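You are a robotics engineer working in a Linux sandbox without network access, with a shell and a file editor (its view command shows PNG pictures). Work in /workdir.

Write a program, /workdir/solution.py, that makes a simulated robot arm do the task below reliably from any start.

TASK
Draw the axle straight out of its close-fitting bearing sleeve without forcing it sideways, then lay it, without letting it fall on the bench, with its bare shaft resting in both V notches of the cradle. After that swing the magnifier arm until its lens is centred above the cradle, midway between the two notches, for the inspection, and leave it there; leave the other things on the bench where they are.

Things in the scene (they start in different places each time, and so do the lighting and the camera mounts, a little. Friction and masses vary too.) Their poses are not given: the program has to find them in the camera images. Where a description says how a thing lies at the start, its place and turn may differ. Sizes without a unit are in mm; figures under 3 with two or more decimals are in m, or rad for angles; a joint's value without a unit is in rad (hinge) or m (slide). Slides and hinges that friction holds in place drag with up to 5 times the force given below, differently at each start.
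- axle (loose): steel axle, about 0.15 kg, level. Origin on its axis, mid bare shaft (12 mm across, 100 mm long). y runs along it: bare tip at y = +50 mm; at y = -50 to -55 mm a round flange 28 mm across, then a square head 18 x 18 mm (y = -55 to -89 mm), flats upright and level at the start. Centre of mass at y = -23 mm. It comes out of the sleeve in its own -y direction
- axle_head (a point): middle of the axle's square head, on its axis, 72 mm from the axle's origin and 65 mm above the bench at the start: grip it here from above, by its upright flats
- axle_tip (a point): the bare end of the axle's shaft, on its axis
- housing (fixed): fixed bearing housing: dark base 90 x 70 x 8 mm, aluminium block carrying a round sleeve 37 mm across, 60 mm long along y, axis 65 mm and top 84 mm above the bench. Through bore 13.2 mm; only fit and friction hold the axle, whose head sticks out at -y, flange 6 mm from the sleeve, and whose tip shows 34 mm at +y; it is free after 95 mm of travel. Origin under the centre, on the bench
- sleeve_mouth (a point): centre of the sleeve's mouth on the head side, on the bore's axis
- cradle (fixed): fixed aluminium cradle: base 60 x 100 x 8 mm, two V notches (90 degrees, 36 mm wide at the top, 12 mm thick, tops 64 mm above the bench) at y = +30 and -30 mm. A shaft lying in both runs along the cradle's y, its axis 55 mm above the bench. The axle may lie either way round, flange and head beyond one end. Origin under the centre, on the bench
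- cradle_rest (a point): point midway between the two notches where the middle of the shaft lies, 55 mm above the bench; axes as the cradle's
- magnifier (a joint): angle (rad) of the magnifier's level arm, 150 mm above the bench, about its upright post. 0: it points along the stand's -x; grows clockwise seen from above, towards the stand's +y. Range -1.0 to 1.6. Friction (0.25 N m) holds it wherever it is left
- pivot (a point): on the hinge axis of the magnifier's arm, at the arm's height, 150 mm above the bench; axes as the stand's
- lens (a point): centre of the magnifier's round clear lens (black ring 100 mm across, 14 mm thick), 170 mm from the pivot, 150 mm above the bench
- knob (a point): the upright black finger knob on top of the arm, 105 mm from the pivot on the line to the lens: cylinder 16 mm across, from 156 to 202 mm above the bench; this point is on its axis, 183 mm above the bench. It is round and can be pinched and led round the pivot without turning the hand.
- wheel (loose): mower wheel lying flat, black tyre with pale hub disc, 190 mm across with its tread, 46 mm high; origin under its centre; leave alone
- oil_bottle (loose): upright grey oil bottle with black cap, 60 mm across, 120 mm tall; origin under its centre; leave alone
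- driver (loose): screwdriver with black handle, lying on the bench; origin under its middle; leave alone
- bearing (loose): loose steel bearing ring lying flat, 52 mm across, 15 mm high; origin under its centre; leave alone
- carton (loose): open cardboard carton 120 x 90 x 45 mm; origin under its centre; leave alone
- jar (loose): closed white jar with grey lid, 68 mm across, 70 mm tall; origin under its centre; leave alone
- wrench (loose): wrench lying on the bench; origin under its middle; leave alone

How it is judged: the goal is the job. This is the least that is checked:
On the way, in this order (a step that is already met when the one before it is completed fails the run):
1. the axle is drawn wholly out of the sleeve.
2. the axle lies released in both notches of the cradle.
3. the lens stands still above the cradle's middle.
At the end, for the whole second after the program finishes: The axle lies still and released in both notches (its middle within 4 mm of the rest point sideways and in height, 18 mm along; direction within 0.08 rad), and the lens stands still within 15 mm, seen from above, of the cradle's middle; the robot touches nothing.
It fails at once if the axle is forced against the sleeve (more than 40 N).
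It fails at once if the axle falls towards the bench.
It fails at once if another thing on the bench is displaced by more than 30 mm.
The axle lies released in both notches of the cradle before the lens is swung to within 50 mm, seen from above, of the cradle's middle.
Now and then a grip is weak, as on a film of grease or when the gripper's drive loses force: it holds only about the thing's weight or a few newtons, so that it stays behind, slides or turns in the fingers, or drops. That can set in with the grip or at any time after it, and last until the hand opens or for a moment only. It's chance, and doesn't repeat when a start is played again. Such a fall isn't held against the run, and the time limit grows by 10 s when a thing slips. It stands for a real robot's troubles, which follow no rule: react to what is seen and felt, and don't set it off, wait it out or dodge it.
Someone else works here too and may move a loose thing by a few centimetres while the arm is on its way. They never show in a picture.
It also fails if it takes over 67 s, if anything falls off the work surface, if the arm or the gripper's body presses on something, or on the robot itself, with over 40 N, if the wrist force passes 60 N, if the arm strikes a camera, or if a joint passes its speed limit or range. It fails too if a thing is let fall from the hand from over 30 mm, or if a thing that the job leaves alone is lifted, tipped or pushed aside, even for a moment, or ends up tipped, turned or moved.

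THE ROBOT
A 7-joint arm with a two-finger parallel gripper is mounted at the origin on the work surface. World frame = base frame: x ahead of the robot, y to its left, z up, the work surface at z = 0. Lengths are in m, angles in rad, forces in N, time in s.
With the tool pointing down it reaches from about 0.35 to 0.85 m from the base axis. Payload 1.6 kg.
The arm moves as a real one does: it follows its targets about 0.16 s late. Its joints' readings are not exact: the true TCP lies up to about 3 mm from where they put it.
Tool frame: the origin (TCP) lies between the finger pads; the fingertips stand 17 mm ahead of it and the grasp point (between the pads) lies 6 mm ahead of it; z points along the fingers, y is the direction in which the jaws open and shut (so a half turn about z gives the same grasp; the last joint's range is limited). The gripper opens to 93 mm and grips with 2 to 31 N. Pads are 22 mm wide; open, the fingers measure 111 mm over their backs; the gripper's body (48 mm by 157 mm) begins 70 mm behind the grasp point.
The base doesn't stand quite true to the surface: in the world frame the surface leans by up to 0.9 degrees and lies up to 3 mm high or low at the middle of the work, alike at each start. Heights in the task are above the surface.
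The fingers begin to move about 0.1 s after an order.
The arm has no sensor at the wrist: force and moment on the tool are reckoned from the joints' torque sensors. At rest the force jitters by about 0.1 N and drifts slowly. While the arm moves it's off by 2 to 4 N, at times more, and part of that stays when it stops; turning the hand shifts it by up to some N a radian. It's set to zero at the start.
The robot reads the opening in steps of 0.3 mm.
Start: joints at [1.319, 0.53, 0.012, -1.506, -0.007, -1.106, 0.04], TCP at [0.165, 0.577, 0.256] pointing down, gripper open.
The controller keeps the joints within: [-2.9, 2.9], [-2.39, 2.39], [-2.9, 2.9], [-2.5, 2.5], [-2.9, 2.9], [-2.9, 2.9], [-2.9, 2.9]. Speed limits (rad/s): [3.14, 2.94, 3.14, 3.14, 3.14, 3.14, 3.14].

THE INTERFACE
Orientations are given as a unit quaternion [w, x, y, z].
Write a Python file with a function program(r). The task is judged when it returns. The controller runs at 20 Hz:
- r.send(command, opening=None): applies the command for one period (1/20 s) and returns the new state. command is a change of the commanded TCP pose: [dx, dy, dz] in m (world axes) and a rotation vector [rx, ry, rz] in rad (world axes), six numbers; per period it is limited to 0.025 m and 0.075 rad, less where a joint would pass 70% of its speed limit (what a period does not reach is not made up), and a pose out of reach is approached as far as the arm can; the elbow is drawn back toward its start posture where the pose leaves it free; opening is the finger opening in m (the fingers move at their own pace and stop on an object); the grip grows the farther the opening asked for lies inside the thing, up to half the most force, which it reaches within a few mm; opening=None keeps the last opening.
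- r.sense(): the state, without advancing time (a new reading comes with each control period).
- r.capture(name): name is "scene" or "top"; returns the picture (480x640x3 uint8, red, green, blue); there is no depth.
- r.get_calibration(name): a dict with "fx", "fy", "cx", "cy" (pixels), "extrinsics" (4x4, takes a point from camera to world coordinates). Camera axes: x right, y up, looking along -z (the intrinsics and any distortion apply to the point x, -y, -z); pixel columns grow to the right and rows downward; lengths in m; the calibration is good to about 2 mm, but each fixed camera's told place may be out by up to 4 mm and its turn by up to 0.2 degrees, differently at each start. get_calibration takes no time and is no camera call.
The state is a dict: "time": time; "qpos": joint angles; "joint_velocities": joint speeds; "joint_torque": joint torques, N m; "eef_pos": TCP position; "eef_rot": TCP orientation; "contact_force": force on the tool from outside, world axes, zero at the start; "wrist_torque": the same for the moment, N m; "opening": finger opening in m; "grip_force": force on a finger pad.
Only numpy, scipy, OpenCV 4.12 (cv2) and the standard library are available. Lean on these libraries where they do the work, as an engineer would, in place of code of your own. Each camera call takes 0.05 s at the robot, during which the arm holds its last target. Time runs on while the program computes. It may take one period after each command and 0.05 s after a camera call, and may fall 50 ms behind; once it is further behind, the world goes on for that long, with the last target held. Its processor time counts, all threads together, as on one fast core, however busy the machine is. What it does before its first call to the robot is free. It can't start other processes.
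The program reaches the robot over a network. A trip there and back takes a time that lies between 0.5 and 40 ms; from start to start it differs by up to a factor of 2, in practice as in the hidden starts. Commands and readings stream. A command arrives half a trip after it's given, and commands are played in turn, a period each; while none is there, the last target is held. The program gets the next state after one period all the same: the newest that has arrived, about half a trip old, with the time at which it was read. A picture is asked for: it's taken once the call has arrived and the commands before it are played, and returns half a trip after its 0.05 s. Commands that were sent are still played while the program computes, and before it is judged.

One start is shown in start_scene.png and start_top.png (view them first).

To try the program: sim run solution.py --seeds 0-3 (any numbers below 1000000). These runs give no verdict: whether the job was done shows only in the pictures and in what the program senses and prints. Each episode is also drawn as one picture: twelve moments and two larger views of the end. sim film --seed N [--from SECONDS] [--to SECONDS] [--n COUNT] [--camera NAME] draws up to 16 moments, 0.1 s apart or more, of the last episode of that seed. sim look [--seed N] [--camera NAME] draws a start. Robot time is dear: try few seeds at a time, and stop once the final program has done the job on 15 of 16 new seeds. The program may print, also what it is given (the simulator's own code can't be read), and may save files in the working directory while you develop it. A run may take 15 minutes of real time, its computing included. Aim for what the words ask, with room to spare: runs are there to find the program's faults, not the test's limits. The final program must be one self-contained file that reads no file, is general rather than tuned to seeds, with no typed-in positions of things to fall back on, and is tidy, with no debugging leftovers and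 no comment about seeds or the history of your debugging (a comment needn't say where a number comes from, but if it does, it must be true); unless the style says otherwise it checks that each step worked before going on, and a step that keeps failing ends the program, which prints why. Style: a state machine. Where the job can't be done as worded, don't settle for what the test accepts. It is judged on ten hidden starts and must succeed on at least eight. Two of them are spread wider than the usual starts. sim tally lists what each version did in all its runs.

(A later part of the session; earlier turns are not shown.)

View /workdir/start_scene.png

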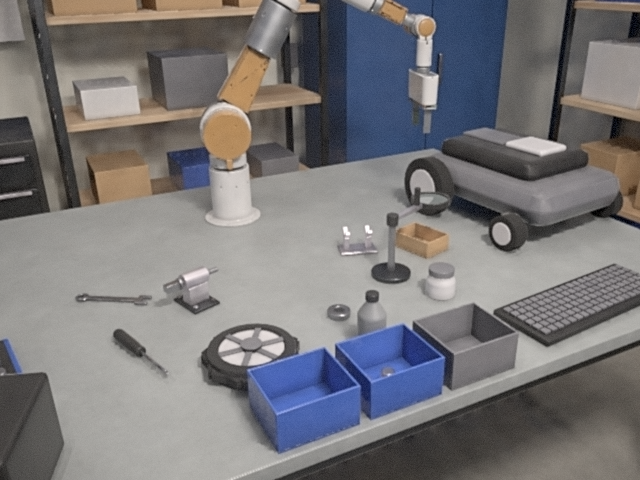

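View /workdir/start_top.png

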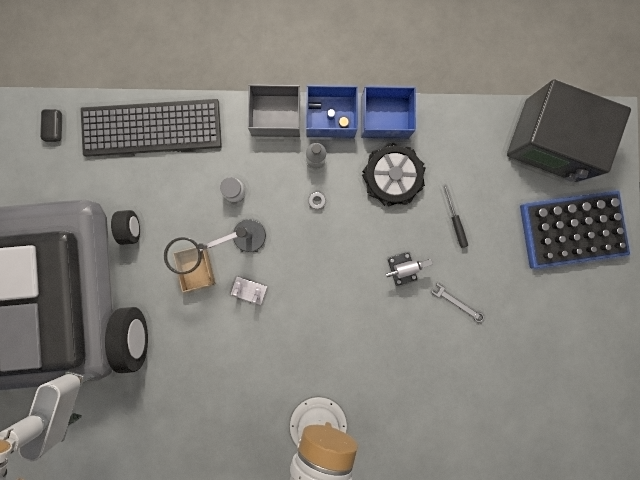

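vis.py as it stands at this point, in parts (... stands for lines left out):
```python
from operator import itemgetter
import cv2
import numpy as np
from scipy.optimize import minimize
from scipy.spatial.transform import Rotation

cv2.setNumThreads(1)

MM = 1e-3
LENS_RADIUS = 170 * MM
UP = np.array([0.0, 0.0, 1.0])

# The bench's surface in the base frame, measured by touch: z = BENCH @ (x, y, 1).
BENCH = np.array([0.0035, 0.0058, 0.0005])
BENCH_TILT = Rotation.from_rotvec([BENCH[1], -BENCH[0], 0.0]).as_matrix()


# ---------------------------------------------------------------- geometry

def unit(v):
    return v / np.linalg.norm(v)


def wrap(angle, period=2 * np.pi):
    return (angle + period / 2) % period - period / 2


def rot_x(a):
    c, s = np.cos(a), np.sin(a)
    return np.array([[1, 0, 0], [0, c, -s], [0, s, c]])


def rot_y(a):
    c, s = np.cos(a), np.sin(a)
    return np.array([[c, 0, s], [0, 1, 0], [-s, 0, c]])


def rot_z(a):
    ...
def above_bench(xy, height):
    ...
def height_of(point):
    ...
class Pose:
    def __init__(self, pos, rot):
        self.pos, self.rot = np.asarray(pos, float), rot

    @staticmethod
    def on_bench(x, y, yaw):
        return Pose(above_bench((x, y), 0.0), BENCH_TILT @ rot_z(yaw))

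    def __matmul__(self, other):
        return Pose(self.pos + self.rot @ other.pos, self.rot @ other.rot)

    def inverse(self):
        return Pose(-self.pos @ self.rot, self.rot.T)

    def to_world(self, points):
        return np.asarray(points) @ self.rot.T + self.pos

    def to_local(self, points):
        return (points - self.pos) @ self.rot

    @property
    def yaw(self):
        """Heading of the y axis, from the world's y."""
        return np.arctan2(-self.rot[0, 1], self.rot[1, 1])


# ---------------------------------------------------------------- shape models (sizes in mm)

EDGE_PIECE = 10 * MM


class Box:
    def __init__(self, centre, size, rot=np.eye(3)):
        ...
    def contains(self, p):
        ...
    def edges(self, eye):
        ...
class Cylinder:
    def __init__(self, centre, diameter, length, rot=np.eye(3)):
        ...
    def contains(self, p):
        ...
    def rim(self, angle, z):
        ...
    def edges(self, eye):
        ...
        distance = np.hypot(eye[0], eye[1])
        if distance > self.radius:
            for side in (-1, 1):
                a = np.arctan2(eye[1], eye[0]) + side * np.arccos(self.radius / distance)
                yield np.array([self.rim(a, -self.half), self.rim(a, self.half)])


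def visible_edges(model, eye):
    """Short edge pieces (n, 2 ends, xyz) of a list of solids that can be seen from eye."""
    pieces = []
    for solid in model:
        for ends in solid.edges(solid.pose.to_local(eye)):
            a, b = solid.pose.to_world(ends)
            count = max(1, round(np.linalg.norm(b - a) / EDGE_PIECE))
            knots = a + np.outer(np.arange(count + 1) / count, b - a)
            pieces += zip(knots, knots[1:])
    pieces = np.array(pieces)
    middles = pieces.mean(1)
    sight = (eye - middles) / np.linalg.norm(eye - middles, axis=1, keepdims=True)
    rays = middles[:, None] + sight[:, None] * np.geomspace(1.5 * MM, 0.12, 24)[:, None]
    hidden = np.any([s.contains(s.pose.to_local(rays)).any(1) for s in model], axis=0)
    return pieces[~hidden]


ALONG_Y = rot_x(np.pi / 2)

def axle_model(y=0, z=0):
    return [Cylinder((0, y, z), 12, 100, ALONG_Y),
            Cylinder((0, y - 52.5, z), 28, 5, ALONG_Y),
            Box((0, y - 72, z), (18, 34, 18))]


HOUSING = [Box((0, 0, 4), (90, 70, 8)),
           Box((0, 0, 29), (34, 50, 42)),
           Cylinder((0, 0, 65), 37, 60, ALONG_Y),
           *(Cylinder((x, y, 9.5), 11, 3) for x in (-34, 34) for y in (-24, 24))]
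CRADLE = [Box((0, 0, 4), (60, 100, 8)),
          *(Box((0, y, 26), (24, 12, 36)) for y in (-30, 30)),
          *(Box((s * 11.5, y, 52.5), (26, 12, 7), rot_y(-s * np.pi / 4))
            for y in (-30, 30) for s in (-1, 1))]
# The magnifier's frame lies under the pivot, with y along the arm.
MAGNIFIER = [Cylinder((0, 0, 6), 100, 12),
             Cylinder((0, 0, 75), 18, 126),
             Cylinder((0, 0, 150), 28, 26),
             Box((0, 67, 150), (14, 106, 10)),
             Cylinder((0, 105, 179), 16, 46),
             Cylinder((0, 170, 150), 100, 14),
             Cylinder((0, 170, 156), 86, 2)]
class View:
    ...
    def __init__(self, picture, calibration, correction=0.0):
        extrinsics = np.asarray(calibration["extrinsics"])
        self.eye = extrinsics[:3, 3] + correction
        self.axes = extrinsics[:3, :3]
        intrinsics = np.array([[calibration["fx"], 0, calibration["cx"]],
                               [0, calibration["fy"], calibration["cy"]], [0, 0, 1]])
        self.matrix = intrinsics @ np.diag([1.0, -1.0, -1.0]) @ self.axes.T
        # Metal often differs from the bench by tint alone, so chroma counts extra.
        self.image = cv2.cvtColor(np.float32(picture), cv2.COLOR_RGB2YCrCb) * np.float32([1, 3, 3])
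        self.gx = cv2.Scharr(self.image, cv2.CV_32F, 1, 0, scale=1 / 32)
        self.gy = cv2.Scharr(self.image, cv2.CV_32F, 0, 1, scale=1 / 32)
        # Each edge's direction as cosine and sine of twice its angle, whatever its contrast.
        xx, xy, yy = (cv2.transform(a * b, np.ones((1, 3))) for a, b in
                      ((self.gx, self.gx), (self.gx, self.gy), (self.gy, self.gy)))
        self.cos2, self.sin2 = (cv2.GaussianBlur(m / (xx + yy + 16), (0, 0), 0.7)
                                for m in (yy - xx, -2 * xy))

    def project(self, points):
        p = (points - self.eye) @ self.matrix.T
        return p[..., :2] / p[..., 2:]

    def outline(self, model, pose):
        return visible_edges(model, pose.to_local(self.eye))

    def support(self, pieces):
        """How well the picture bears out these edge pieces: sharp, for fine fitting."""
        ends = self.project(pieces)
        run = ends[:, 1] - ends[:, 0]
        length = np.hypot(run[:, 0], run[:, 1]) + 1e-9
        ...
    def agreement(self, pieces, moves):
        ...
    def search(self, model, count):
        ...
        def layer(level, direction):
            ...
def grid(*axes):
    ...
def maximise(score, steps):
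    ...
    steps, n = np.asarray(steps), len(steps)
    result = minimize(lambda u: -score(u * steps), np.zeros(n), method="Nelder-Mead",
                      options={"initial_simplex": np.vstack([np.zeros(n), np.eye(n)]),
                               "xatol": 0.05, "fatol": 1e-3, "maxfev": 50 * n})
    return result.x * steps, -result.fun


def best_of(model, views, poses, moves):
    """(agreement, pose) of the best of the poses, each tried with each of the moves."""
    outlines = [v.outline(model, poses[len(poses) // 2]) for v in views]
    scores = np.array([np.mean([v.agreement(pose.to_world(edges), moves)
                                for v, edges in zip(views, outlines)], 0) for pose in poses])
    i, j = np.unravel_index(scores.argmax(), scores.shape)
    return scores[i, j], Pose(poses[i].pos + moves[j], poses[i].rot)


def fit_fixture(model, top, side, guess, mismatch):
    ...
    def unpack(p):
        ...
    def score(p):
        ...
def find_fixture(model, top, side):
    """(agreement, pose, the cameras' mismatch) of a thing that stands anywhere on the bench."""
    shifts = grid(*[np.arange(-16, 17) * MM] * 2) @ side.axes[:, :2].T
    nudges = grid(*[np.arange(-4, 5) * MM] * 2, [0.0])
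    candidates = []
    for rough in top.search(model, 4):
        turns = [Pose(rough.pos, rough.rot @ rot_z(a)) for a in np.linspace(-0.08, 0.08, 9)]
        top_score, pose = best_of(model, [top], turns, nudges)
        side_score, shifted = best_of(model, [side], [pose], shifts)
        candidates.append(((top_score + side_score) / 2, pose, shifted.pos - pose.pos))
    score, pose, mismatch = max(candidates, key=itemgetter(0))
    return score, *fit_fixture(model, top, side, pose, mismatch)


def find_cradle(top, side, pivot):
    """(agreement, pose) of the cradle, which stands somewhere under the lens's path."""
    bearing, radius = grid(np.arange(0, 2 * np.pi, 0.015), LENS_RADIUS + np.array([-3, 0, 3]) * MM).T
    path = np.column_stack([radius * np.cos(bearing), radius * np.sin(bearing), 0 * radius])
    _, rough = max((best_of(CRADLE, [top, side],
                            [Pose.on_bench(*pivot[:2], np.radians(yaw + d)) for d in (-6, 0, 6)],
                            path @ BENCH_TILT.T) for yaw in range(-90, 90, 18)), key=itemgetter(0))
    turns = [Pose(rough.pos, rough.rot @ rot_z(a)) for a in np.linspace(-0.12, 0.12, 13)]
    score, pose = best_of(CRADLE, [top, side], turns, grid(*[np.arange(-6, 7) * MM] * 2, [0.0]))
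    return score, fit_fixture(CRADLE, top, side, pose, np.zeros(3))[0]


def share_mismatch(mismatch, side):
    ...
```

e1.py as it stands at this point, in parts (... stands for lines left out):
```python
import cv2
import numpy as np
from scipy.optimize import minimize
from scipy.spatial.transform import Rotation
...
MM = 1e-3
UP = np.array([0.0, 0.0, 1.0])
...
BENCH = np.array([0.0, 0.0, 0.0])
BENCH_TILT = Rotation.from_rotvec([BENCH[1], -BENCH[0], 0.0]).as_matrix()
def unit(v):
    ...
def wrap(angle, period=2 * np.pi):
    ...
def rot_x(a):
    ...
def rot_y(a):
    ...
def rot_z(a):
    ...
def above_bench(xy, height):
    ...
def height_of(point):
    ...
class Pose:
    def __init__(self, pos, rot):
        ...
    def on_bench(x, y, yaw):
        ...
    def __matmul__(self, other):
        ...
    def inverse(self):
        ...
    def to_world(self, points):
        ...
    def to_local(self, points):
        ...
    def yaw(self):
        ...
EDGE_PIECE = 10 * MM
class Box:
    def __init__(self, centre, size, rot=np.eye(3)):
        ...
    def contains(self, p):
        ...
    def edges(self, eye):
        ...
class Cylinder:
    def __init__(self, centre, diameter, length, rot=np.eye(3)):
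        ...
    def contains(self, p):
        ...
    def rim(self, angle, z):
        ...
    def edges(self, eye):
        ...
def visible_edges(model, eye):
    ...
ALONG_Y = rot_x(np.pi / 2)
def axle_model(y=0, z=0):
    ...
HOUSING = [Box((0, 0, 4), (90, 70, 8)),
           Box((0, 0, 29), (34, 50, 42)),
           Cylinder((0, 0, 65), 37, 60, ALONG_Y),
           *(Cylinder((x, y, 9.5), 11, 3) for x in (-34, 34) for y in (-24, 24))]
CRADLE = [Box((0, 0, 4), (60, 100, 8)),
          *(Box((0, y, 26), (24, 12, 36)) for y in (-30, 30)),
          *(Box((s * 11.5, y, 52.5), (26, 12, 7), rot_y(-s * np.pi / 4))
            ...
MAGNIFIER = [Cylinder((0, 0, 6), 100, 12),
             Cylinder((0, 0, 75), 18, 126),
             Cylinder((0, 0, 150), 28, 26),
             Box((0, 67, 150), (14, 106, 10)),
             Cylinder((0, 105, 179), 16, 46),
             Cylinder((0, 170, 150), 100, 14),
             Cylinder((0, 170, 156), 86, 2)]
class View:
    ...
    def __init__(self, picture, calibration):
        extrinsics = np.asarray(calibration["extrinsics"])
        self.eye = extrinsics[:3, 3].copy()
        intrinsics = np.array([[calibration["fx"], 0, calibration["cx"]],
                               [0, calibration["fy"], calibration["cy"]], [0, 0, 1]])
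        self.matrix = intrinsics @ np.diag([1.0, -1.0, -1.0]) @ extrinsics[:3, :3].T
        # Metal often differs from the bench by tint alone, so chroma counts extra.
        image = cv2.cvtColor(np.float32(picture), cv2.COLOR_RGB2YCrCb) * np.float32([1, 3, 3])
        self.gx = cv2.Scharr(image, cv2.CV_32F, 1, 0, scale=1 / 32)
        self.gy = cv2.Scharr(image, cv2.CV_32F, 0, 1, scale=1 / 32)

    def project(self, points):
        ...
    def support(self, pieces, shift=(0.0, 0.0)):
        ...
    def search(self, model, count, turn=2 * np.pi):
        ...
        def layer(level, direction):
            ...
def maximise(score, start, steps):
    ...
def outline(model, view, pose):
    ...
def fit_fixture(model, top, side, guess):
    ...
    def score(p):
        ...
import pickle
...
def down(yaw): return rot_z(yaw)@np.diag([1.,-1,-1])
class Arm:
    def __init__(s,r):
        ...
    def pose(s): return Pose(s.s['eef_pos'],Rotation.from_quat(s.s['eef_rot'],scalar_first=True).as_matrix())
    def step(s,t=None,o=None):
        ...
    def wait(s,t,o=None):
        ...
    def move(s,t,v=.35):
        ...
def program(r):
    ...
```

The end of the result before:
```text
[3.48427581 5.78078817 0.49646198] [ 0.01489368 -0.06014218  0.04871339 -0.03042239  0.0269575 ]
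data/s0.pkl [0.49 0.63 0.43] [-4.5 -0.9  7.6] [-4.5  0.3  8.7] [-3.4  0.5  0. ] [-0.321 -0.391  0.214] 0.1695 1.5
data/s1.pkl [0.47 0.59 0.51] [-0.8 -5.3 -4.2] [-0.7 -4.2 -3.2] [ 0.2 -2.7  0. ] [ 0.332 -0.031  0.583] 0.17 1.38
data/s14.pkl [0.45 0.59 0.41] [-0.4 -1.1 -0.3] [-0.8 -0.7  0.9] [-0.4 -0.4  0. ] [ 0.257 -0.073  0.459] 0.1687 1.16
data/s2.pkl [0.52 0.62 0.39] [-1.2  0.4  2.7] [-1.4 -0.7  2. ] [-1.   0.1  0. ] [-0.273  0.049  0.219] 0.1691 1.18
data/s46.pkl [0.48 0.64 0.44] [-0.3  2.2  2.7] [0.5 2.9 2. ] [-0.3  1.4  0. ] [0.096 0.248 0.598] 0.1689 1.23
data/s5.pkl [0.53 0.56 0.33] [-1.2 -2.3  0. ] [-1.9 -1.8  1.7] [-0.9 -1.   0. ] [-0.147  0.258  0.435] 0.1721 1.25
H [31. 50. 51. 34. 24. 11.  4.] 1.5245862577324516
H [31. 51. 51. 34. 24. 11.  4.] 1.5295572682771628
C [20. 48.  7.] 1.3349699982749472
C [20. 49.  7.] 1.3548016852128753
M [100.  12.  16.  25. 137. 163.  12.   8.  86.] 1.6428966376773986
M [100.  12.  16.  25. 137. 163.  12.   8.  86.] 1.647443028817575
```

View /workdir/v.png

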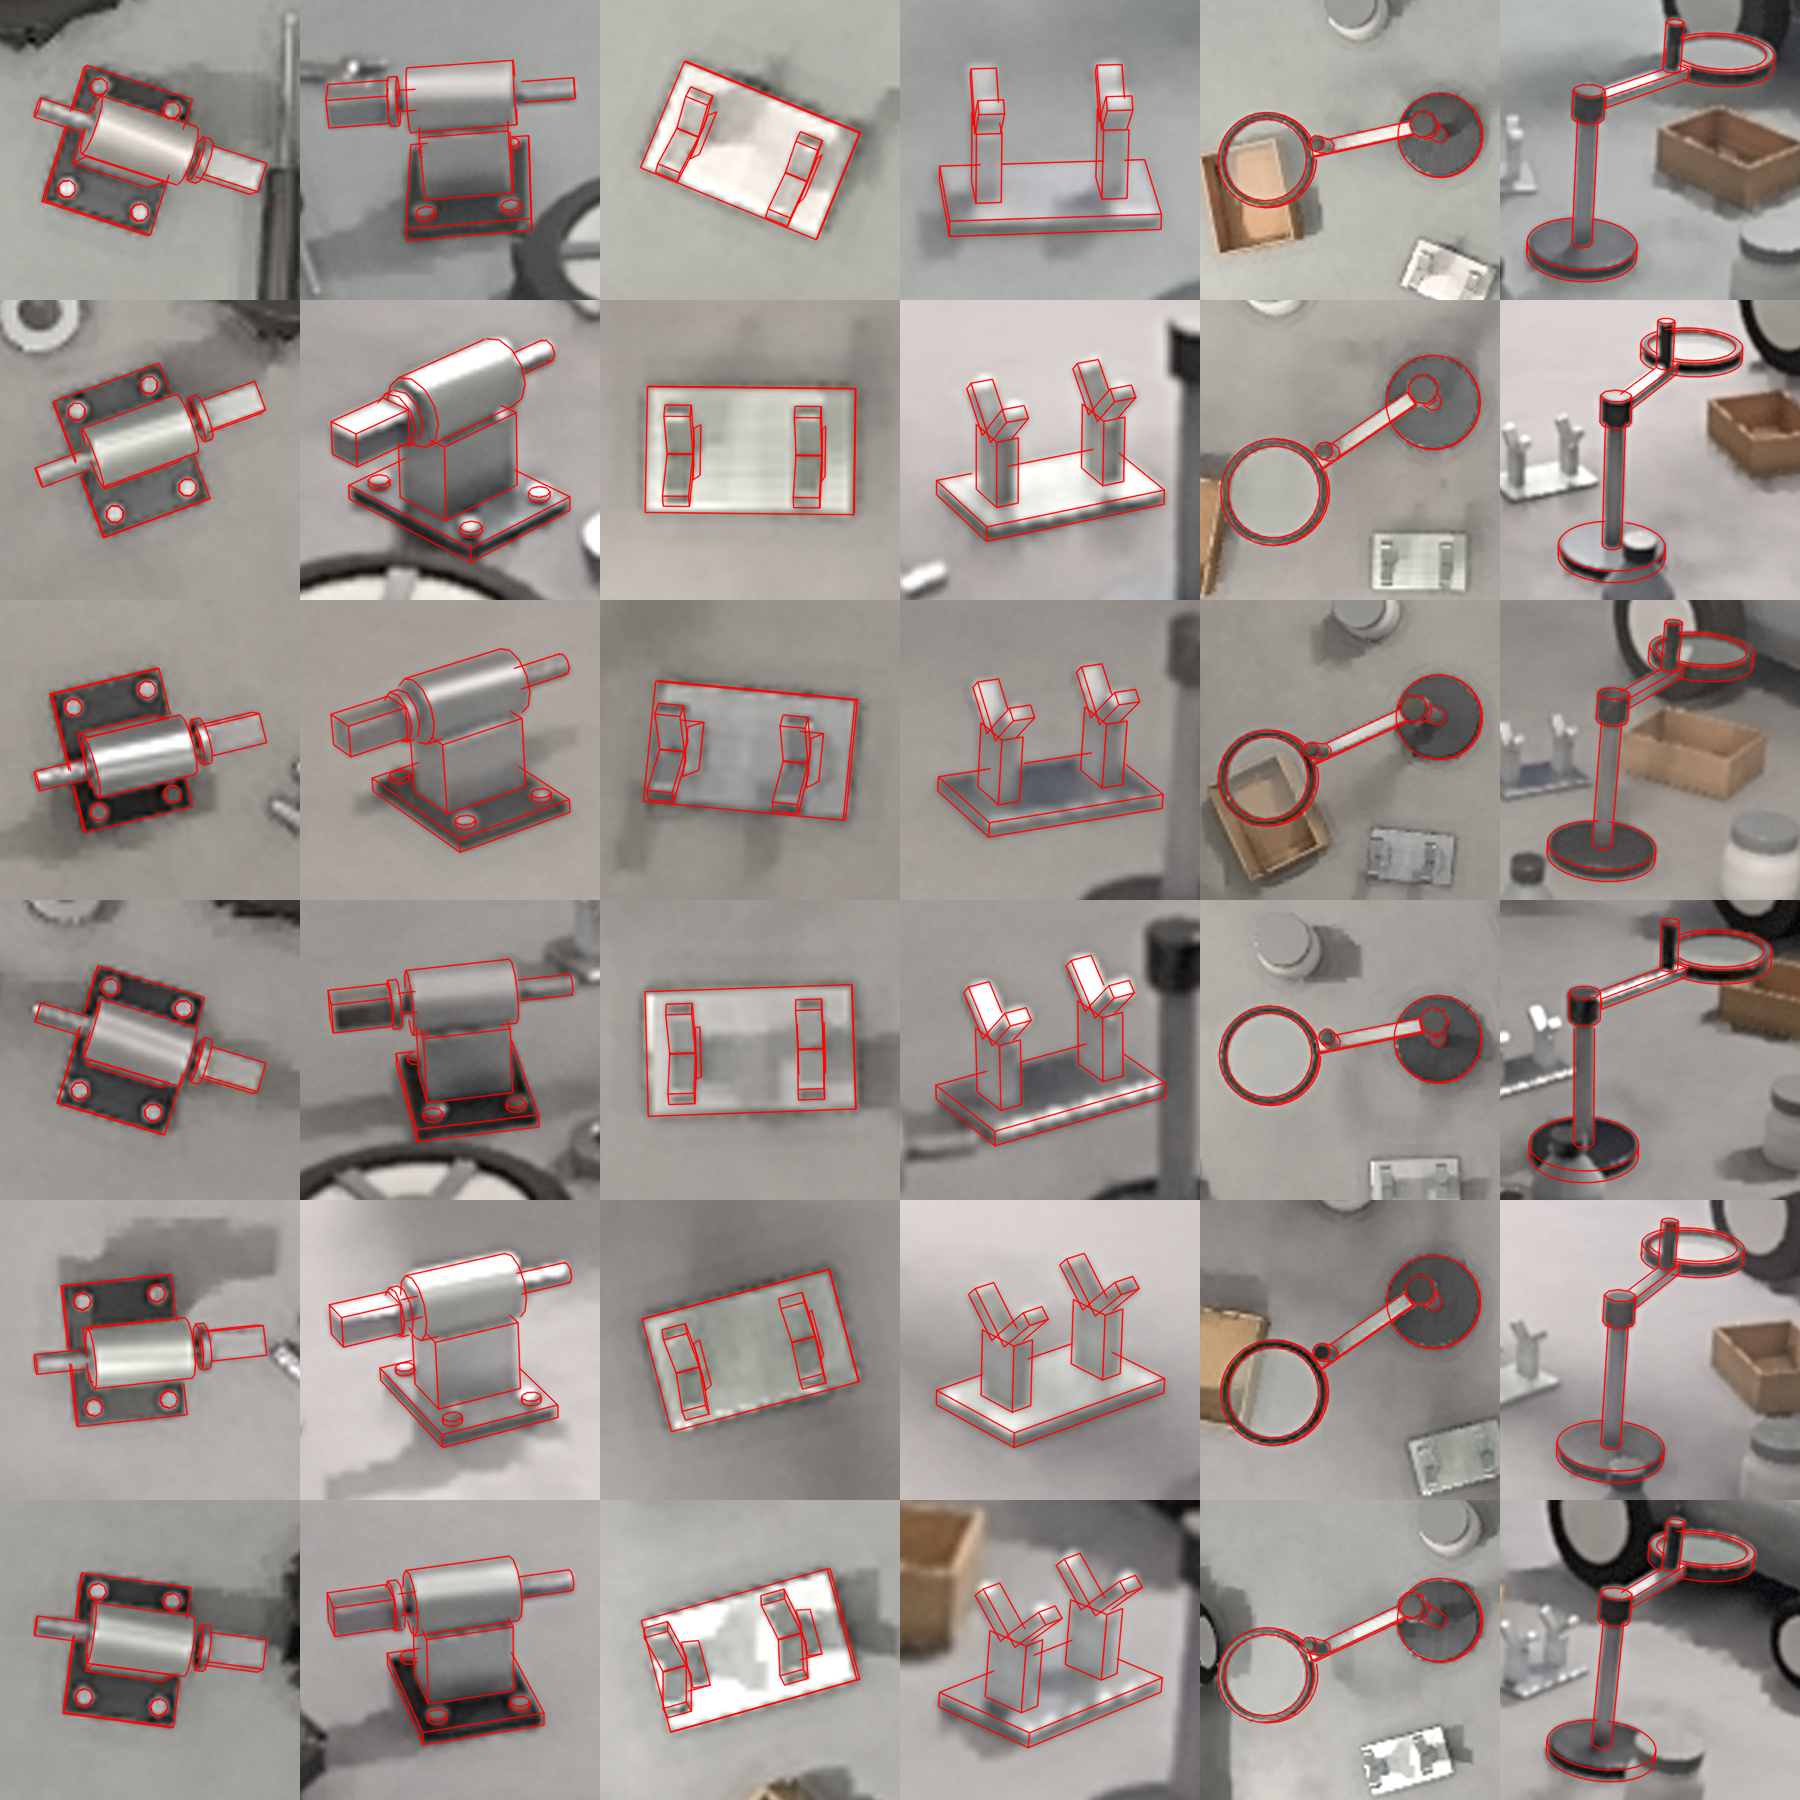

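```bash
cd /workdir; python3 - <<'E'
s=open('vis.py').read()
def rep(a,b):
    global s
    assert a in s,a
    s=s.replace(a,b)
rep("Box((0, 0, 29), (34, 50, 42))","Box((0, 0, 29.5), (31, 51, 43))")
rep("Cylinder((x, y, 9.5), 11, 3)","Cylinder((x, y, 10), 11, 4)")
rep("Box((0, y, 26), (24, 12, 36))","Box((0, y, 27.5), (20, 12, 39))")
rep("(0, 0, 75), 18, 126","(0, 0, 75), 16, 126");rep("(0, 0, 150), 28, 26","(0, 0, 150), 25, 26");rep("(14, 106, 10)","(12, 106, 8)")
rep('''def visible_edges(model, eye):
    """Short edge pieces (n, 2 ends, xyz) of a list of solids that can be seen from eye."""
''','''def hidden(pieces, model, eye):
    """Which edge pieces a model (a list of solids) hides from the eye."""
    middles = pieces.mean(1)
    sight = (eye - middles) / np.linalg.norm(eye - middles, axis=1, keepdims=True)
    rays = middles[:, None] + sight[:, None] * np.geomspace(1.5 * MM, 0.12, 24)[:, None]
    return np.any([s.contains(s.pose.to_local(rays)).any(1) for s in model], axis=0)


def visible_edges(model, eye):
    """The short edge pieces (n, 2 ends, xyz) of a model that can be seen from the eye."""
''')
i=s.index("    middles = pieces.mean(1)",s.index("def visible_edges"));j=s.index("ALONG_Y =")
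s=s[:i]+"    return pieces[~hidden(pieces, model, eye)]\n\n\n"+s[j:]
rep("HOUSING = [","AXLE = axle_model()\nFINGERS = [Box((x, 0, 29), (9, 22, 80)) for x in (-13.5, 13.5)]\nHOUSING = [")
rep('''    def project(self''','''    def drop_edges_of(self, earlier):
        """Fade out the edges that an earlier view by the same camera shows too."""
        def energy(gx, gy):
            return cv2.GaussianBlur(cv2.transform(gx * gx + gy * gy, np.ones((1, 3))), (0, 0), 1.0)

        change = energy(self.gx - earlier.gx, self.gy - earlier.gy)
        novelty = np.minimum(1, 2 * change / (energy(self.gx, self.gy) + 2))
        self.cos2 *= novelty
        self.sin2 *= novelty

    def project(self''')
rep('''    def outline(self, model, pose):
        return visible_edges(model, pose.to_local(self.eye))
''','''    def outline(self, model, pose, screens=()):
        """A model's visible edges in its own frame; screens, as (model, pose), may hide some."""
        pieces = visible_edges(model, pose.to_local(self.eye))
        for screen, at in screens:
            local = at.to_local(pose.to_world(pieces))
            pieces = pieces[~hidden(local, screen, at.to_local(self.eye))]
        return pieces
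''')
rep("poses, moves):","poses, moves, screens=()):");rep("poses[len(poses) // 2])","poses[len(poses) // 2], screens)")
rep("self.image = cv2","image = cv2");rep("Scharr(self.image","Scharr(image")
rep('''def unit(v):
    return v / np.linalg.norm(v)
''','''def bearing_of(v):
    return np.arctan2(v[1], v[0])
''')
rep('''    def __matmul__(self, other):
        return Pose(self.pos + self.rot @ other.pos, self.rot @ other.rot)

    def inverse(self):
        return Pose(-self.pos @ self.rot, self.rot.T)
''','''    def shifted(self, x=0.0, y=0.0, z=0.0):
        """This pose, moved along its own axes."""
        return Pose(self.to_world([x, y, z]), self.rot)

    def turned(self, rot):
        """This pose, turned about its own axes."""
        return Pose(self.pos, self.rot @ rot)
''')
rep("Pose(rough.pos, rough.rot @ rot_z(a))","rough.turned(rot_z(a))")
rep("LENS_RADIUS = 170 * MM\n","")
rep('''BENCH[0], 0.0]).as_matrix()
''','''BENCH[0], 0.0]).as_matrix()

PERIOD = 0.05
SLEEVE_HEIGHT = 65 * MM
AXLE_HOME = 14 * MM        # the axle's origin along the sleeve at the start
AXLE_FREE = -80 * MM       # the same when its tip leaves the mouth
HEAD_WIDTH = 18 * MM
HEAD_GRIP = -71 * MM       # where along the axle it is gripped
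REST_HEIGHT = 55 * MM
NOTCH_OUTSIDE = 36 * MM    # a notch's outer face, from the cradle's middle
LENS_RADIUS = 170 * MM
KNOB_RADIUS = 105 * MM
KNOB_HEIGHT = 183 * MM
KNOB_WIDTH = 16 * MM
TRAVEL_HEIGHT = 0.25       # the empty hand clears the magnifier
CARRY_HEIGHT = 0.15        # a level axle clears all the other things
SEEN = 0.2                 # least edge agreement that counts as seeing a thing
''')
s='''"""Draw an axle out of its sleeve, lay it in the cradle and swing the magnifier over it.

Things are found by matching edge models to both cameras. The arm is stiff, so grips are centred
by touch and every move in contact gives way to sideways force. Job is the state machine.
"""
from collections import Counter
'''+s+'''

def find_lens(views, magnifier):
    """(agreement, pose) of the magnifier, whose arm may have been swung."""
    return max((best_of(MAGNIFIER[3:], views,
                        [magnifier.turned(rot_z(a + d)) for d in np.arange(0, 0.3, 0.01)],
                        np.zeros((1, 3))) for a in np.arange(-2.7, 2.7, 0.3)), key=itemgetter(0))


def find_axle_in_sleeve(views, housing, screens=()):
    """(agreement, pose) of the axle, drawn any part of the way out of the sleeve."""
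    slides = np.outer(np.arange(-5, 5) * MM, housing.rot[:, 1])
    return max((best_of(AXLE, views, [housing.shifted(y=y, z=SLEEVE_HEIGHT)], slides,
                        [(HOUSING, housing), *screens])
                for y in np.arange(AXLE_FREE + 5 * MM, AXLE_HOME + 5 * MM, 10 * MM)),
               key=itemgetter(0))


def find_axle_in_cradle(views, cradle):
    """(agreement, pose) of the axle, lying in both notches either way round."""
    rest = cradle.shifted(z=REST_HEIGHT)
    moves = grid([-1, 0, 1], np.arange(-24, 25), [-1, 0, 1]) * MM @ cradle.rot.T
    return max((best_of(AXLE, views, [rest.turned(rot_z(a))], moves, [(CRADLE, cradle)])
                for a in (0, np.pi)), key=itemgetter(0))


def find_axle_in_hand(side, hand):
    """(agreement, pose) of the axle, which may have slid or turned between the pads."""
    def fit(droop):
        poses = [hand.turned(rot_x(-np.radians(droop + d))).shifted(y=-HEAD_GRIP)
                 for d in np.arange(-6, 6, 1.5)]
        moves = grid([0], np.arange(-6, 22), np.arange(-8, 9)) * MM @ poses[4].rot.T
        return best_of(AXLE, [side], poses, moves, [(FINGERS, hand)])

    return max(map(fit, range(-24, 97, 12)), key=itemgetter(0))


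def find_loose_axle(top, side):
    """(agreement, pose) of the axle, lying on the bench or propped on something."""
    def refine(pose, turns, moves):
        return best_of(AXLE, [top, side], [pose.turned(turn) for turn in turns], moves)

    candidates = []
    for rough in top.search(axle_model(z=10), 4):
        rough = rough.shifted(z=10 * MM)
        ray = (top.eye - rough.pos) / (top.eye - rough.pos)[2]
        moves = (grid([-2, 0, 2], np.arange(-48, 16, 3), np.arange(-2, 64, 2)) * MM
                 @ np.array([rough.rot[:, 0], rough.rot[:, 1], ray]))
        for end in (0, np.pi):
            turns = [rot_z(end + a) @ rot_x(b) for a in (-0.05, 0, 0.05)
                     for b in np.arange(-0.64, 0.5, 0.08)]
            candidates.append(refine(rough, turns, moves))
    _, pose = max(candidates, key=itemgetter(0))
    nudges = grid(*[np.arange(-3, 4) * MM] * 3)
    _, pose = refine(pose, [rot_z(a) @ rot_x(b) for a, b in grid(*[np.linspace(-0.08, 0.08, 9)] * 2)],
                     nudges)
    return refine(pose, [np.eye(3)], nudges)


# ---------------------------------------------------------------- the arm

class Stop(Exception):
    """The job can't go on; the message says why."""


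def give_way(force):
    """How far to yield to a force in one period; small readings are the estimate's own error."""
    return np.clip((force - np.clip(force, -2.5, 2.5)) * 0.012, -0.25, 0.25) * MM


class Arm:
    """Moves the hand, which always points down at the bench.

    The hand's frame lies at the grasp point, with x across the jaws and z up.
    """

    def __init__(self, robot):
        self.robot = robot
        self.state = robot.sense()
        self.sent = self.tool
        self.twist = np.pi / 2      # heading of the tool's x axis in the hand's frame
        self.target = self.coordinates(self.hand)

    @property
    def tool(self):
        turn = Rotation.from_quat(np.roll(self.state["eef_rot"], -1))
        return Pose(self.state["eef_pos"], turn.as_matrix())

    @property
    def hand(self):
        return self.tool.shifted(z=6 * MM).turned(rot_x(np.pi) @ rot_z(-self.twist))

    @property
    def goal(self):
        """The commanded pose of the hand."""
        return Pose(self.target[:3].copy(), BENCH_TILT @ rot_z(self.target[3]))

    @property
    def force(self):
        return np.asarray(self.state["contact_force"])

    def holds(self, width):
        return abs(self.state["opening"] - width) < 3.5 * MM

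    def wrist_angle(self, pose):
        return wrap(pose.yaw + self.twist - bearing_of(pose.pos))

    def coordinates(self, pose):
        """(x, y, z, yaw), with yaw wound so that the last joint stays within its range."""
        return np.append(pose.pos, bearing_of(pose.pos) - self.twist + self.wrist_angle(pose))

    def suit_wrist_to(self, *poses):
        """Swap the fingers' roles if the last joint can't turn through these poses as it is."""
        if np.abs(np.unwrap([self.wrist_angle(pose) for pose in poses])).max() > 2.6:
            self.target[3] += 2 * self.twist
            self.twist = -self.twist

    def step(self, move=(0.0, 0.0, 0.0), turn=0.0, opening=None):
        """Shift and turn the hand's target, for one period."""
        self.target = self.target + np.append(move, turn)
        tool = self.goal.turned(rot_z(self.twist) @ rot_x(np.pi)).shifted(z=-6 * MM)
        rotation = Rotation.from_matrix(tool.rot @ self.sent.rot.T).as_rotvec()
        self.state = self.robot.send(np.append(tool.pos - self.sent.pos, rotation), opening)
        self.sent = tool

    def hold(self, seconds, opening=None):
        """Keep still; returns the mean force at the end."""
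        forces = []
        for _ in range(round(seconds / PERIOD)):
            self.step(opening=opening)
            forces.append(self.force)
        return np.mean(forces[-3:], axis=0)

    def move(self, *poses, speed=0.5, limit=22.0):
        """Move through the poses, rounding the corners; stops and returns False on a contact."""
        legs = np.diff([self.target, *map(self.coordinates, poses)], axis=0)
        lengths = np.linalg.norm(legs[:, :3], axis=1)
        times = np.max([1.6 * lengths / speed, 1.6 * np.abs(legs[:, 3]) / 1.3,
                        2.0 * np.sqrt(lengths) + PERIOD], axis=0)
        starts = np.append(0, np.cumsum(times[:-1] - 0.25 * np.minimum(times[:-1], times[1:])))
        origin, unloaded = self.target.copy(), self.force
        for t in np.arange(PERIOD, starts[-1] + times[-1] + PERIOD, PERIOD):
            done = (1 - np.cos(np.pi * np.clip((t - starts) / times, 0, 1))) / 2
            change = origin + done @ legs - self.target
            self.step(change[:3], change[3])
            if np.linalg.norm(self.force - unloaded) > limit:
                self.fall_back()
                return False
        return True

    def fall_back(self):
        """Bring the target back to where the hand has been stopped."""
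        lead = self.hand.pos - self.target[:3]
        count = int(np.linalg.norm(lead) / 0.02) + 1
        for _ in range(count):
            self.step(lead / count)

    def travel(self, *poses, speed=0.45):
        if not self.move(*poses, speed=speed):
            raise Stop("the arm ran into something")

    def open(self, width):
        """Open the fingers gently."""
        for opening in np.arange(self.state["opening"], width, 2.5 * MM):
            self.step(opening=opening)
        self.hold(0.25, width)

    def close_on(self, width):
        """Grip a thing that can't shift, centring on it by touch; says whether it is held."""
        across, unloaded = self.goal.rot[:, 0], self.hold(0.35, width + 18 * MM)
        for opening in np.arange(width + 18 * MM, width, -0.7 * MM):
            self.step(opening=opening)
            push = (self.force - unloaded) @ across
            if abs(push) > 2.0:
                gap = max(0.0, self.state["opening"] - width) / 2
                for _ in range(3):
                    self.step(np.sign(push) * gap / 3 * across)
                self.hold(0.15)
                self.hold(0.15, width)
                break
        for _ in range(12):
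            self.step(give_way((self.force - unloaded) @ across) * across, opening=0.0)
        return self.holds(width)


def at_height(pose, height):
    """A level hand pose above or below a pose."""
    return Pose(above_bench(pose.pos, height), BENCH_TILT @ rot_z(pose.yaw))


# ---------------------------------------------------------------- the job

class Job:
    """The state machine: each state is a method that returns the next state, or None when done."""

    MOST_TRIES = 5

    def __init__(self, robot):
        self.robot = robot
        self.arm = Arm(robot)
        self.corrections = {"top": 0.0, "scene": 0.0}
        self.first_views = {}
        self.housing = self.cradle = self.magnifier = self.axle = None
        self.in_sleeve = True
        self.offset = np.zeros(3)   # where the arm feels a thing, less where the cameras see it
        self.grip = None            # the grasp point in the axle's frame
        self.droop = 0.0            # how far the axle has turned tip down between the pads
        self.trouble = ""

    def run(self):
        state, tries = self.survey, Counter()
        while state:
            tries[state] += 1
            if tries[state] > self.MOST_TRIES:
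                raise Stop(f"step '{state.__name__}' was tried too often; last, {self.trouble}")
            state = state()

    # -------- helpers

    def recover(self, state, trouble):
        self.trouble = trouble
        print(f"{self.arm.state['time']:.1f} s: {trouble}")
        return state

    def view(self, camera, shots=2):
        picture = np.mean([self.robot.capture(camera) for _ in range(shots)], 0, np.float32)
        return View(picture, self.robot.get_calibration(camera), self.corrections[camera])

    def changes(self, camera):
        """A view of what has moved since the start."""
        view = self.view(camera)
        view.drop_edges_of(self.first_views[camera])
        return view

    def for_arm(self, pose):
        return Pose(pose.pos + self.offset, BENCH_TILT @ rot_z(pose.yaw))

    def seen_hand(self):
        return Pose(self.arm.hand.pos - self.offset, self.arm.hand.rot)

    def clear_view_of(self, point):
        """Take the empty hand up and aside, so that both cameras see the point."""
        arm = self.arm
        swing = -0.75 if point[1] > self.first_views["top"].eye[1] else 0.75
        bearing = bearing_of(point) + swing
        aside = Pose(rot_z(bearing) @ (0.4, 0, 0),
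                     rot_z(arm.goal.yaw + bearing - bearing_of(arm.goal.pos)))
        arm.travel(at_height(arm.goal, TRAVEL_HEIGHT), at_height(aside, TRAVEL_HEIGHT))

    def reach_for(self, pose, width):
        """Come down on a thing from above and grip it; says whether it is held."""
        arm, pose = self.arm, self.for_arm(pose)
        arm.step(opening=width + 28 * MM)
        path = [pose.shifted(z=35 * MM)]
        if np.linalg.norm((pose.pos - arm.goal.pos)[:2]) > 0.04:
            path[:0] = [at_height(arm.goal, TRAVEL_HEIGHT), at_height(pose, TRAVEL_HEIGHT)]
        else:
            path[:0] = [at_height(arm.goal, height_of(path[0].pos))]
        arm.travel(*path)
        arm.hold(0.2)
        return arm.move(pose, speed=0.06, limit=9.0) and arm.close_on(width)

    def measure_grip(self):
        """See how the axle lies in the hand; says whether it is there."""
        self.arm.hold(0.25)
        if self.arm.state["opening"] < HEAD_WIDTH / 2:
            return False
        hand = self.seen_hand()
        score, axle = find_axle_in_hand(self.changes("scene"), hand)
        if score > SEEN:
            along = axle.rot[:, 1] @ hand.rot
            self.grip, self.droop = axle.to_local(hand.pos), np.arctan2(-along[2], along[1])
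        return True

    def rest_pose(self):
        """The axle's pose in the cradle, with its head at the end farther from the lens."""
        rest = self.cradle.shifted(z=REST_HEIGHT)
        lens = self.magnifier.shifted(y=LENS_RADIUS).pos
        return rest if rest.to_local(lens)[1] > 0 else rest.turned(rot_z(np.pi))

    def laying_pose(self, droop):
        """The hand's pose when the shaft, drooping so far, rests in the far notch."""
        notch = self.rest_pose().shifted(y=NOTCH_OUTSIDE, z=-6 * MM * np.sqrt(2))
        hand = notch.turned(rot_x(-droop)).shifted(
            y=self.grip[1] - NOTCH_OUTSIDE + (1.5 + 10 * np.sin(droop)) * MM,
            z=self.grip[2] + 6 * MM * np.hypot(1, np.cos(droop)))
        return self.for_arm(Pose(hand.pos, notch.rot))

    def swing_left(self):
        """The angle through which the magnifier's arm has yet to turn."""
        return wrap(bearing_of(self.magnifier.to_local(self.cradle.pos)) - np.pi / 2)

    def knob_pose(self, swing):
        return self.magnifier.turned(rot_z(swing)).shifted(y=KNOB_RADIUS, z=KNOB_HEIGHT)

    # -------- states

    def survey(self):
        """Find the housing, the magnifier and the cradle, and reconcile the two cameras."""
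        self.corrections = {"top": 0.0, "scene": 0.0}
        top, side = self.view("top", 3), self.view("scene", 4)
        housing_score, housing, mismatch_a = find_fixture(
            HOUSING + axle_model(AXLE_HOME / MM, SLEEVE_HEIGHT / MM), top, side)
        if housing_score < SEEN:
            return self.recover(self.survey, "the housing was not found")
        magnifier_score, magnifier, mismatch_b = find_fixture(MAGNIFIER, top, side)
        if magnifier_score < SEEN:
            return self.recover(self.survey, "the magnifier was not found")
        top_move, side_move = share_mismatch((mismatch_a + mismatch_b) / 2, side)
        top.eye += top_move
        side.eye += side_move
        self.corrections = {"top": top_move, "scene": side_move}
        self.first_views = {"top": top, "scene": side}
        self.housing = Pose(housing.pos + top_move, housing.rot)
        self.magnifier = Pose(magnifier.pos + top_move, magnifier.rot)
        self.axle = self.housing.shifted(y=AXLE_HOME, z=SLEEVE_HEIGHT)
        cradle_score, self.cradle = find_cradle(top, side, self.magnifier.pos)
        if cradle_score < SEEN:
            return self.recover(self.survey, "the cradle was not found")
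        return self.grip_axle

    def grip_axle(self):
        """Grip the axle by the flats of its head, wherever it lies."""
        arm, head = self.arm, self.axle.shifted(y=HEAD_GRIP)
        head = at_height(head, max(height_of(head.pos) - 2 * MM, 15 * MM))
        arm.suit_wrist_to(head)
        if not self.reach_for(head, HEAD_WIDTH):
            on_flange = self.in_sleeve and arm.holds(28 * MM)
            arm.open(HEAD_WIDTH + 28 * MM)
            if on_flange:
                self.offset -= 5 * MM * head.rot[:, 1]
                return self.recover(self.grip_axle, "the fingers closed on the flange")
            return self.recover(self.locate_axle, "the fingers missed the axle's head")
        self.grip, self.droop = np.array([0.0, HEAD_GRIP, -MM]), 0.0
        if not self.in_sleeve:
            return self.lift
        across = head.rot[:, 0]
        self.offset += across * (across @ (self.seen_hand().pos - head.pos))
        return self.draw_halfway

    def pull(self, distance, speed):
        """Pull along the bore, giving way across it; says whether the head came all the way."""
        arm, axes = self.arm, self.housing.rot
        unloaded, pace = arm.force, 0.0
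        while distance > 0:
            pace = min(pace + 0.15 * MM, speed * PERIOD, distance / 4 + 0.2 * MM)
            force = (arm.force - unloaded) @ axes
            if np.linalg.norm(force) > 28 or not arm.holds(HEAD_WIDTH):
                arm.fall_back()
                return False
            move = give_way(force)
            move[1] = -pace * np.clip((12 - np.hypot(force[0], force[2])) / 6, 0.2, 1)
            arm.step(axes @ move)
            distance += move[1]
        arm.hold(0.2)
        return arm.holds(HEAD_WIDTH)

    def draw_halfway(self):
        """Draw the axle as far as the sleeve still bears it, and see that it has kept up."""
        distance = self.housing.to_local(self.axle.pos)[1] - (AXLE_FREE + 35 * MM)
        if not self.pull(distance, 0.025):
            return self.recover(self.locate_axle, "the axle did not follow the pull")
        hand = self.seen_hand()
        score, seen = find_axle_in_sleeve([self.view("scene")], self.housing, [(FINGERS, hand)])
        self.axle = hand.shifted(y=-HEAD_GRIP)
        if score > SEEN and self.axle.to_local(seen.pos)[1] > 7 * MM:
            self.axle = seen
            self.arm.open(HEAD_WIDTH + 28 * MM)
            return self.recover(self.grip_axle, "the axle slid in the fingers")
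        return self.draw_clear

    def draw_clear(self):
        """Draw on until the tip is out, even if the head should slide to the pads' edge."""
        distance = self.housing.to_local(self.axle.pos)[1] - (AXLE_FREE - 26 * MM)
        if not self.pull(distance, 0.035):
            return self.recover(self.locate_axle, "the axle did not follow the pull")
        return self.lift

    def lift(self):
        lifted = self.arm.move(self.arm.goal.shifted(z=15 * MM), speed=0.05, limit=12.0)
        if not lifted:
            return self.recover(self.locate_axle, "the axle is caught on something")
        self.arm.travel(at_height(self.arm.goal, CARRY_HEIGHT), speed=0.2)
        if not self.measure_grip():
            return self.recover(self.locate_axle, "the axle was lost on lifting")
        return self.carry

    def carry(self):
        """Take the axle over the cradle, keeping wide of the magnifier's post."""
        arm, height = self.arm, CARRY_HEIGHT + 0.11 * max(0.0, np.sin(self.droop))
        start, end = at_height(arm.goal, height), at_height(self.laying_pose(0.0), height)
        to_post = (self.magnifier.pos - self.cradle.pos) / LENS_RADIUS
        excess = max(0.0, (start.pos - end.pos) @ to_post - 0.1)
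        arm.travel(start, Pose(start.pos - excess * to_post, start.rot), end, speed=0.35)
        if not self.measure_grip():
            return self.recover(self.locate_axle, "the axle was lost on the way")
        return self.lay

    def lay(self):
        """Lower the shaft into the notches until they bear it.

        An axle that droops goes into the far notch first, which levers it level again.
        """
        arm, axes = self.arm, self.rest_pose().rot
        droops = np.linspace(max(self.droop, 0.0) + 0.16, 0.0, 40)
        path = np.array([self.laying_pose(droop).pos for droop in droops])
        sink = 2.5 * MM + 40 * MM * max(0.0, -self.droop)
        path = np.vstack([path, path[-1] - sink * UP])
        first = Pose(path[0], axes)
        height = max(height_of(first.pos), height_of(arm.goal.pos))
        arm.travel(at_height(arm.goal, height), at_height(first, height), first, speed=0.2)
        unloaded = arm.hold(0.3)
        marks = np.append(0, np.cumsum(np.linalg.norm(np.diff(path, axis=0), axis=1)))
        place = interp1d(marks, path, axis=0)
        gone = 0.0
        while gone < marks[-1]:
            left, force = marks[-1] - gone, (arm.force - unloaded) @ axes
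            if force[2] > (5.0 if left < 6 * MM else 12.0):
                break
            ahead = min(marks[-1], gone + np.clip(left / 12, 0.4 * MM, 4 * MM))
            arm.step(place(ahead) - place(gone) + 2 * give_way(force[0]) * axes[:, 0])
            gone = ahead
        arm.hold(0.15)
        return self.locate_axle

    def locate_axle(self):
        """Let go, stand clear and see where the axle is."""
        self.arm.open(HEAD_WIDTH + 20 * MM)
        self.clear_view_of(self.arm.goal.shifted(y=-HEAD_GRIP).pos)
        views = [self.changes("top"), self.changes("scene")]
        cradle_score, in_cradle = find_axle_in_cradle(views, self.cradle)
        if cradle_score > 1.8 * SEEN:
            return self.pinch_knob
        loose_score, loose = find_loose_axle(*views)
        sleeve_score, in_sleeve = find_axle_in_sleeve([self.view("top"), self.view("scene")],
                                                      self.housing)
        if max(loose_score, sleeve_score) < SEEN:
            return self.recover(self.locate_axle, "the axle can't be seen")
        self.in_sleeve = sleeve_score > loose_score or coaxial(loose, in_sleeve)
        if not self.in_sleeve and coaxial(loose, in_cradle):
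            return self.pinch_knob
        self.axle = in_sleeve if self.in_sleeve else loose
        return self.recover(self.grip_axle, "the axle is not in the cradle")

    def pinch_knob(self):
        """Pinch the knob with the pads square to its path, so that one of them pushes it."""
        self.arm.suit_wrist_to(self.knob_pose(0.0), self.knob_pose(self.swing_left()))
        if not self.reach_for(self.knob_pose(0.0), KNOB_WIDTH):
            return self.recover(self.check_lens, "the fingers missed the knob")
        return self.swing

    def swing(self):
        """Lead the knob round the pivot, giving way along the magnifier's arm and upwards."""
        arm, angle = self.arm, self.swing_left()
        count = int((0.6 + 1.8 * abs(angle)) / PERIOD)
        angles = angle * (1 - np.cos(np.linspace(0, np.pi, count))) / 2
        unloaded = arm.force
        for a, b in zip(angles, angles[1:]):
            axes = arm.goal.rot
            force = (arm.force - unloaded) @ axes
            if np.linalg.norm(force) > 32 or arm.state["opening"] < KNOB_WIDTH / 2:
                arm.fall_back()
                return self.recover(self.check_lens, "the knob did not follow the hand")
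            move = self.knob_pose(b).pos - self.knob_pose(a).pos
            arm.step(move + axes @ (give_way(force) * (0, 1, 1)), b - a)
        arm.hold(0.3)
        return self.check_lens

    def check_lens(self):
        """Let go, stand clear and see whether the lens is above the cradle's middle."""
        self.arm.open(KNOB_WIDTH + 24 * MM)
        self.clear_view_of(self.cradle.pos)
        score, magnifier = find_lens([self.view("top"), self.view("scene")], self.magnifier)
        if score < SEEN:
            return self.recover(self.check_lens, "the lens can't be seen")
        self.magnifier = magnifier
        miss = abs(self.swing_left()) * LENS_RADIUS
        if miss > 7 * MM:
            return self.recover(self.pinch_knob, f"the lens is {miss / MM:.0f} mm off the middle")
        return None


def program(r):
    try:
        Job(r).run()
        print("Done: the axle lies in the cradle and the lens stands above it.")
    except Stop as reason:
        print(f"Stopped: {reason}.")
'''
rep('''# ---------------------------------------------------------------- shape''','''def coaxial(a, b):
    """Whether two poses of the axle put its shaft on the same line."""
    ends = b.to_local(a.to_world([[0, -40 * MM, 0], [0, 40 * MM, 0]]))
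    return np.hypot(ends[:, 0], ends[:, 2]).max() < 4 * MM


# ---------------------------------------------------------------- shape''')
rep("speed=0.5, limit","speed, limit")
open('solution.py','w').write(s)
E
cat > devtail.py <<'E'

import pickle as _pk, time as _t
np.set_printoptions(suppress=True,precision=1,linewidth=170)
_program=program
class _R:
    def __init__(s,r): s.r=r;s.log=[];s.pics=[];s.tag='';s.hook=None
    def send(s,c,o=None):
        if s.hook: o=s.hook(s,o)
        x=s.r.send(c,o);s.log.append(dict(x,tag=s.tag,o=o,tgt=s.job.arm.target.copy()));return x
    def sense(s): return s.r.sense()
    def get_calibration(s,n): return s.r.get_calibration(n)
    def capture(s,n):
        p=s.r.capture(n);s.pics.append((s.tag,n,len(s.log),p));return p
HOOK=None
def program(r):
    R=_R(r);G=globals();R.hook=HOOK
    def wf(n):
        f=G[n]
        def g(*a):
            x=f(*a);print('     ',n,'%.2f'%x[0],x[1].pos*1e3,'yaw %.3f pitch %.3f'%(x[1].yaw,np.arcsin(x[1].rot[2,1])),R.job.rest_pose().to_local(x[1].pos)*1e3 if n=='find_axle_in_cradle' else x[1].to_local(R.job.seen_hand().pos)*1e3 if n in('find_axle_in_hand','find_axle_in_sleeve') else '');return x
        G[n]=g
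    for n in [k for k in G if k.startswith('find_')]: wf(n)
    def ws(n):
        f=getattr(Job,n)
        def g(s):
            R.job=s;R.tag=n;R.i0=i=len(R.log);x=f(s);l=R.log[i:]
            print(n,'t %.1f'%r.sense()['time'],'F %.1f'%max([np.linalg.norm(a['contact_force']) for a in l]+[0]),'op %.1f g %.1f'%(s.arm.state['opening']*1e3,s.arm.state['grip_force']),s.offset*1e3 if n=='grip_axle' else 'miss %.1f'%(s.swing_left()*170) if n=='check_lens' else '');return x
        g.__name__=n;setattr(Job,n,g)
    for n in 'survey grip_axle draw_halfway draw_clear lift carry lay locate_axle pinch_knob swing check_lens'.split(): ws(n)
    try: _program(R)
    finally:
        cal={n:r.get_calibration(n) for n in('top','scene')};k=int(cal['top']['extrinsics'][0,3]*1e6)%10000
        print('log',k,'qmax',np.abs([a['qpos'] for a in R.log]).max(0))
        J=R.job
        _pk.dump(dict(log=R.log,pics=R.pics,cal=cal,corr=J.corrections,offset=J.offset,poses={n:(getattr(J,n).pos,getattr(J,n).rot) for n in('housing','cradle','magnifier')}),open('data/r%d.pkl'%k,'wb'))
E
cat solution.py devtail.py > dev.py; sim run dev.py --seeds 0
```

```text
seed 0: stopped at 20.97 s: the program stopped with an error, or used up its computing time (20.97 s, 1.67 s of it while the program computed)
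  peaks (forces smoothed over 0.04 s; joint_speed as a share of its limit): {'wrist_N': 5.41, 'joint_speed': 0.37}
  printed:
    Traceback (most recent call last):
      File "/workdir/dev.py", line 900, in program
        try: _program(R)
             ~~~~~~~~^^^
      File "/workdir/dev.py", line 867, in program
        Job(r).run()
        ~~~~~~~~~~^^
      File "/workdir/dev.py", line 598, in run
        state = state()
      File "/workdir/dev.py", line 896, in g
        R.job=s;R.tag=n;R.i0=i=len(R.log);x=f(s);l=R.log[i:]
                                            ~^^^
      File "/workdir/dev.py", line 796, in lay
        place = interp1d(marks, path, axis=0)
                ^^^^^^^^
    NameError: name 'interp1d' is not defined
          find_fixture 0.50 [ 616.9 -257.2    1.2] yaw -0.333 pitch 0.007 
          find_fixture 0.64 [587.  163.8   3.5] yaw 0.214 pitch 0.005 
          find_cradle 0.44 [414.3 154.3   2.8] yaw -0.389 pitch 0.007 
    survey t 2.0 F 0.0 op 93.2 g 0.0 
    grip_axle t 9.7 F 3.7 op 18.0 g 15.5 [-0.5  0.2 -0. ]
          find_axle_in_sleeve 0.31 [ 598.2 -300.7   65.9] yaw -0.333 pitch 0.007 [  0.6 -69.6  -1.5]
    draw_halfway t 12.7 F 6.3 op 18.0 g 15.5 
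    draw_clear t 15.2 F 3.8 op 18.0 g 15.5 
          find_axle_in_hand 0.45 [ 578.5 -358.8  149.6] yaw -0.332 pitch 0.008 [ -0. -70.   1.]
    lift t 16.6 F 4.5 op 18.0 g 15.5 
          find_axle_in_hand 0.49 [416.  158.4 153.7] yaw -0.390 pitch 0.008 [ -0. -74.   0.]
    carry t 19.9 F 4.3 op 18.0 g 15.5 
    log 7226 qmax [1.3 0.9 0.3 2.2 0.1 1.2 1.9]
seed 0 drawn, picture: /workdir/pics/film_8_0.png
1 run
```

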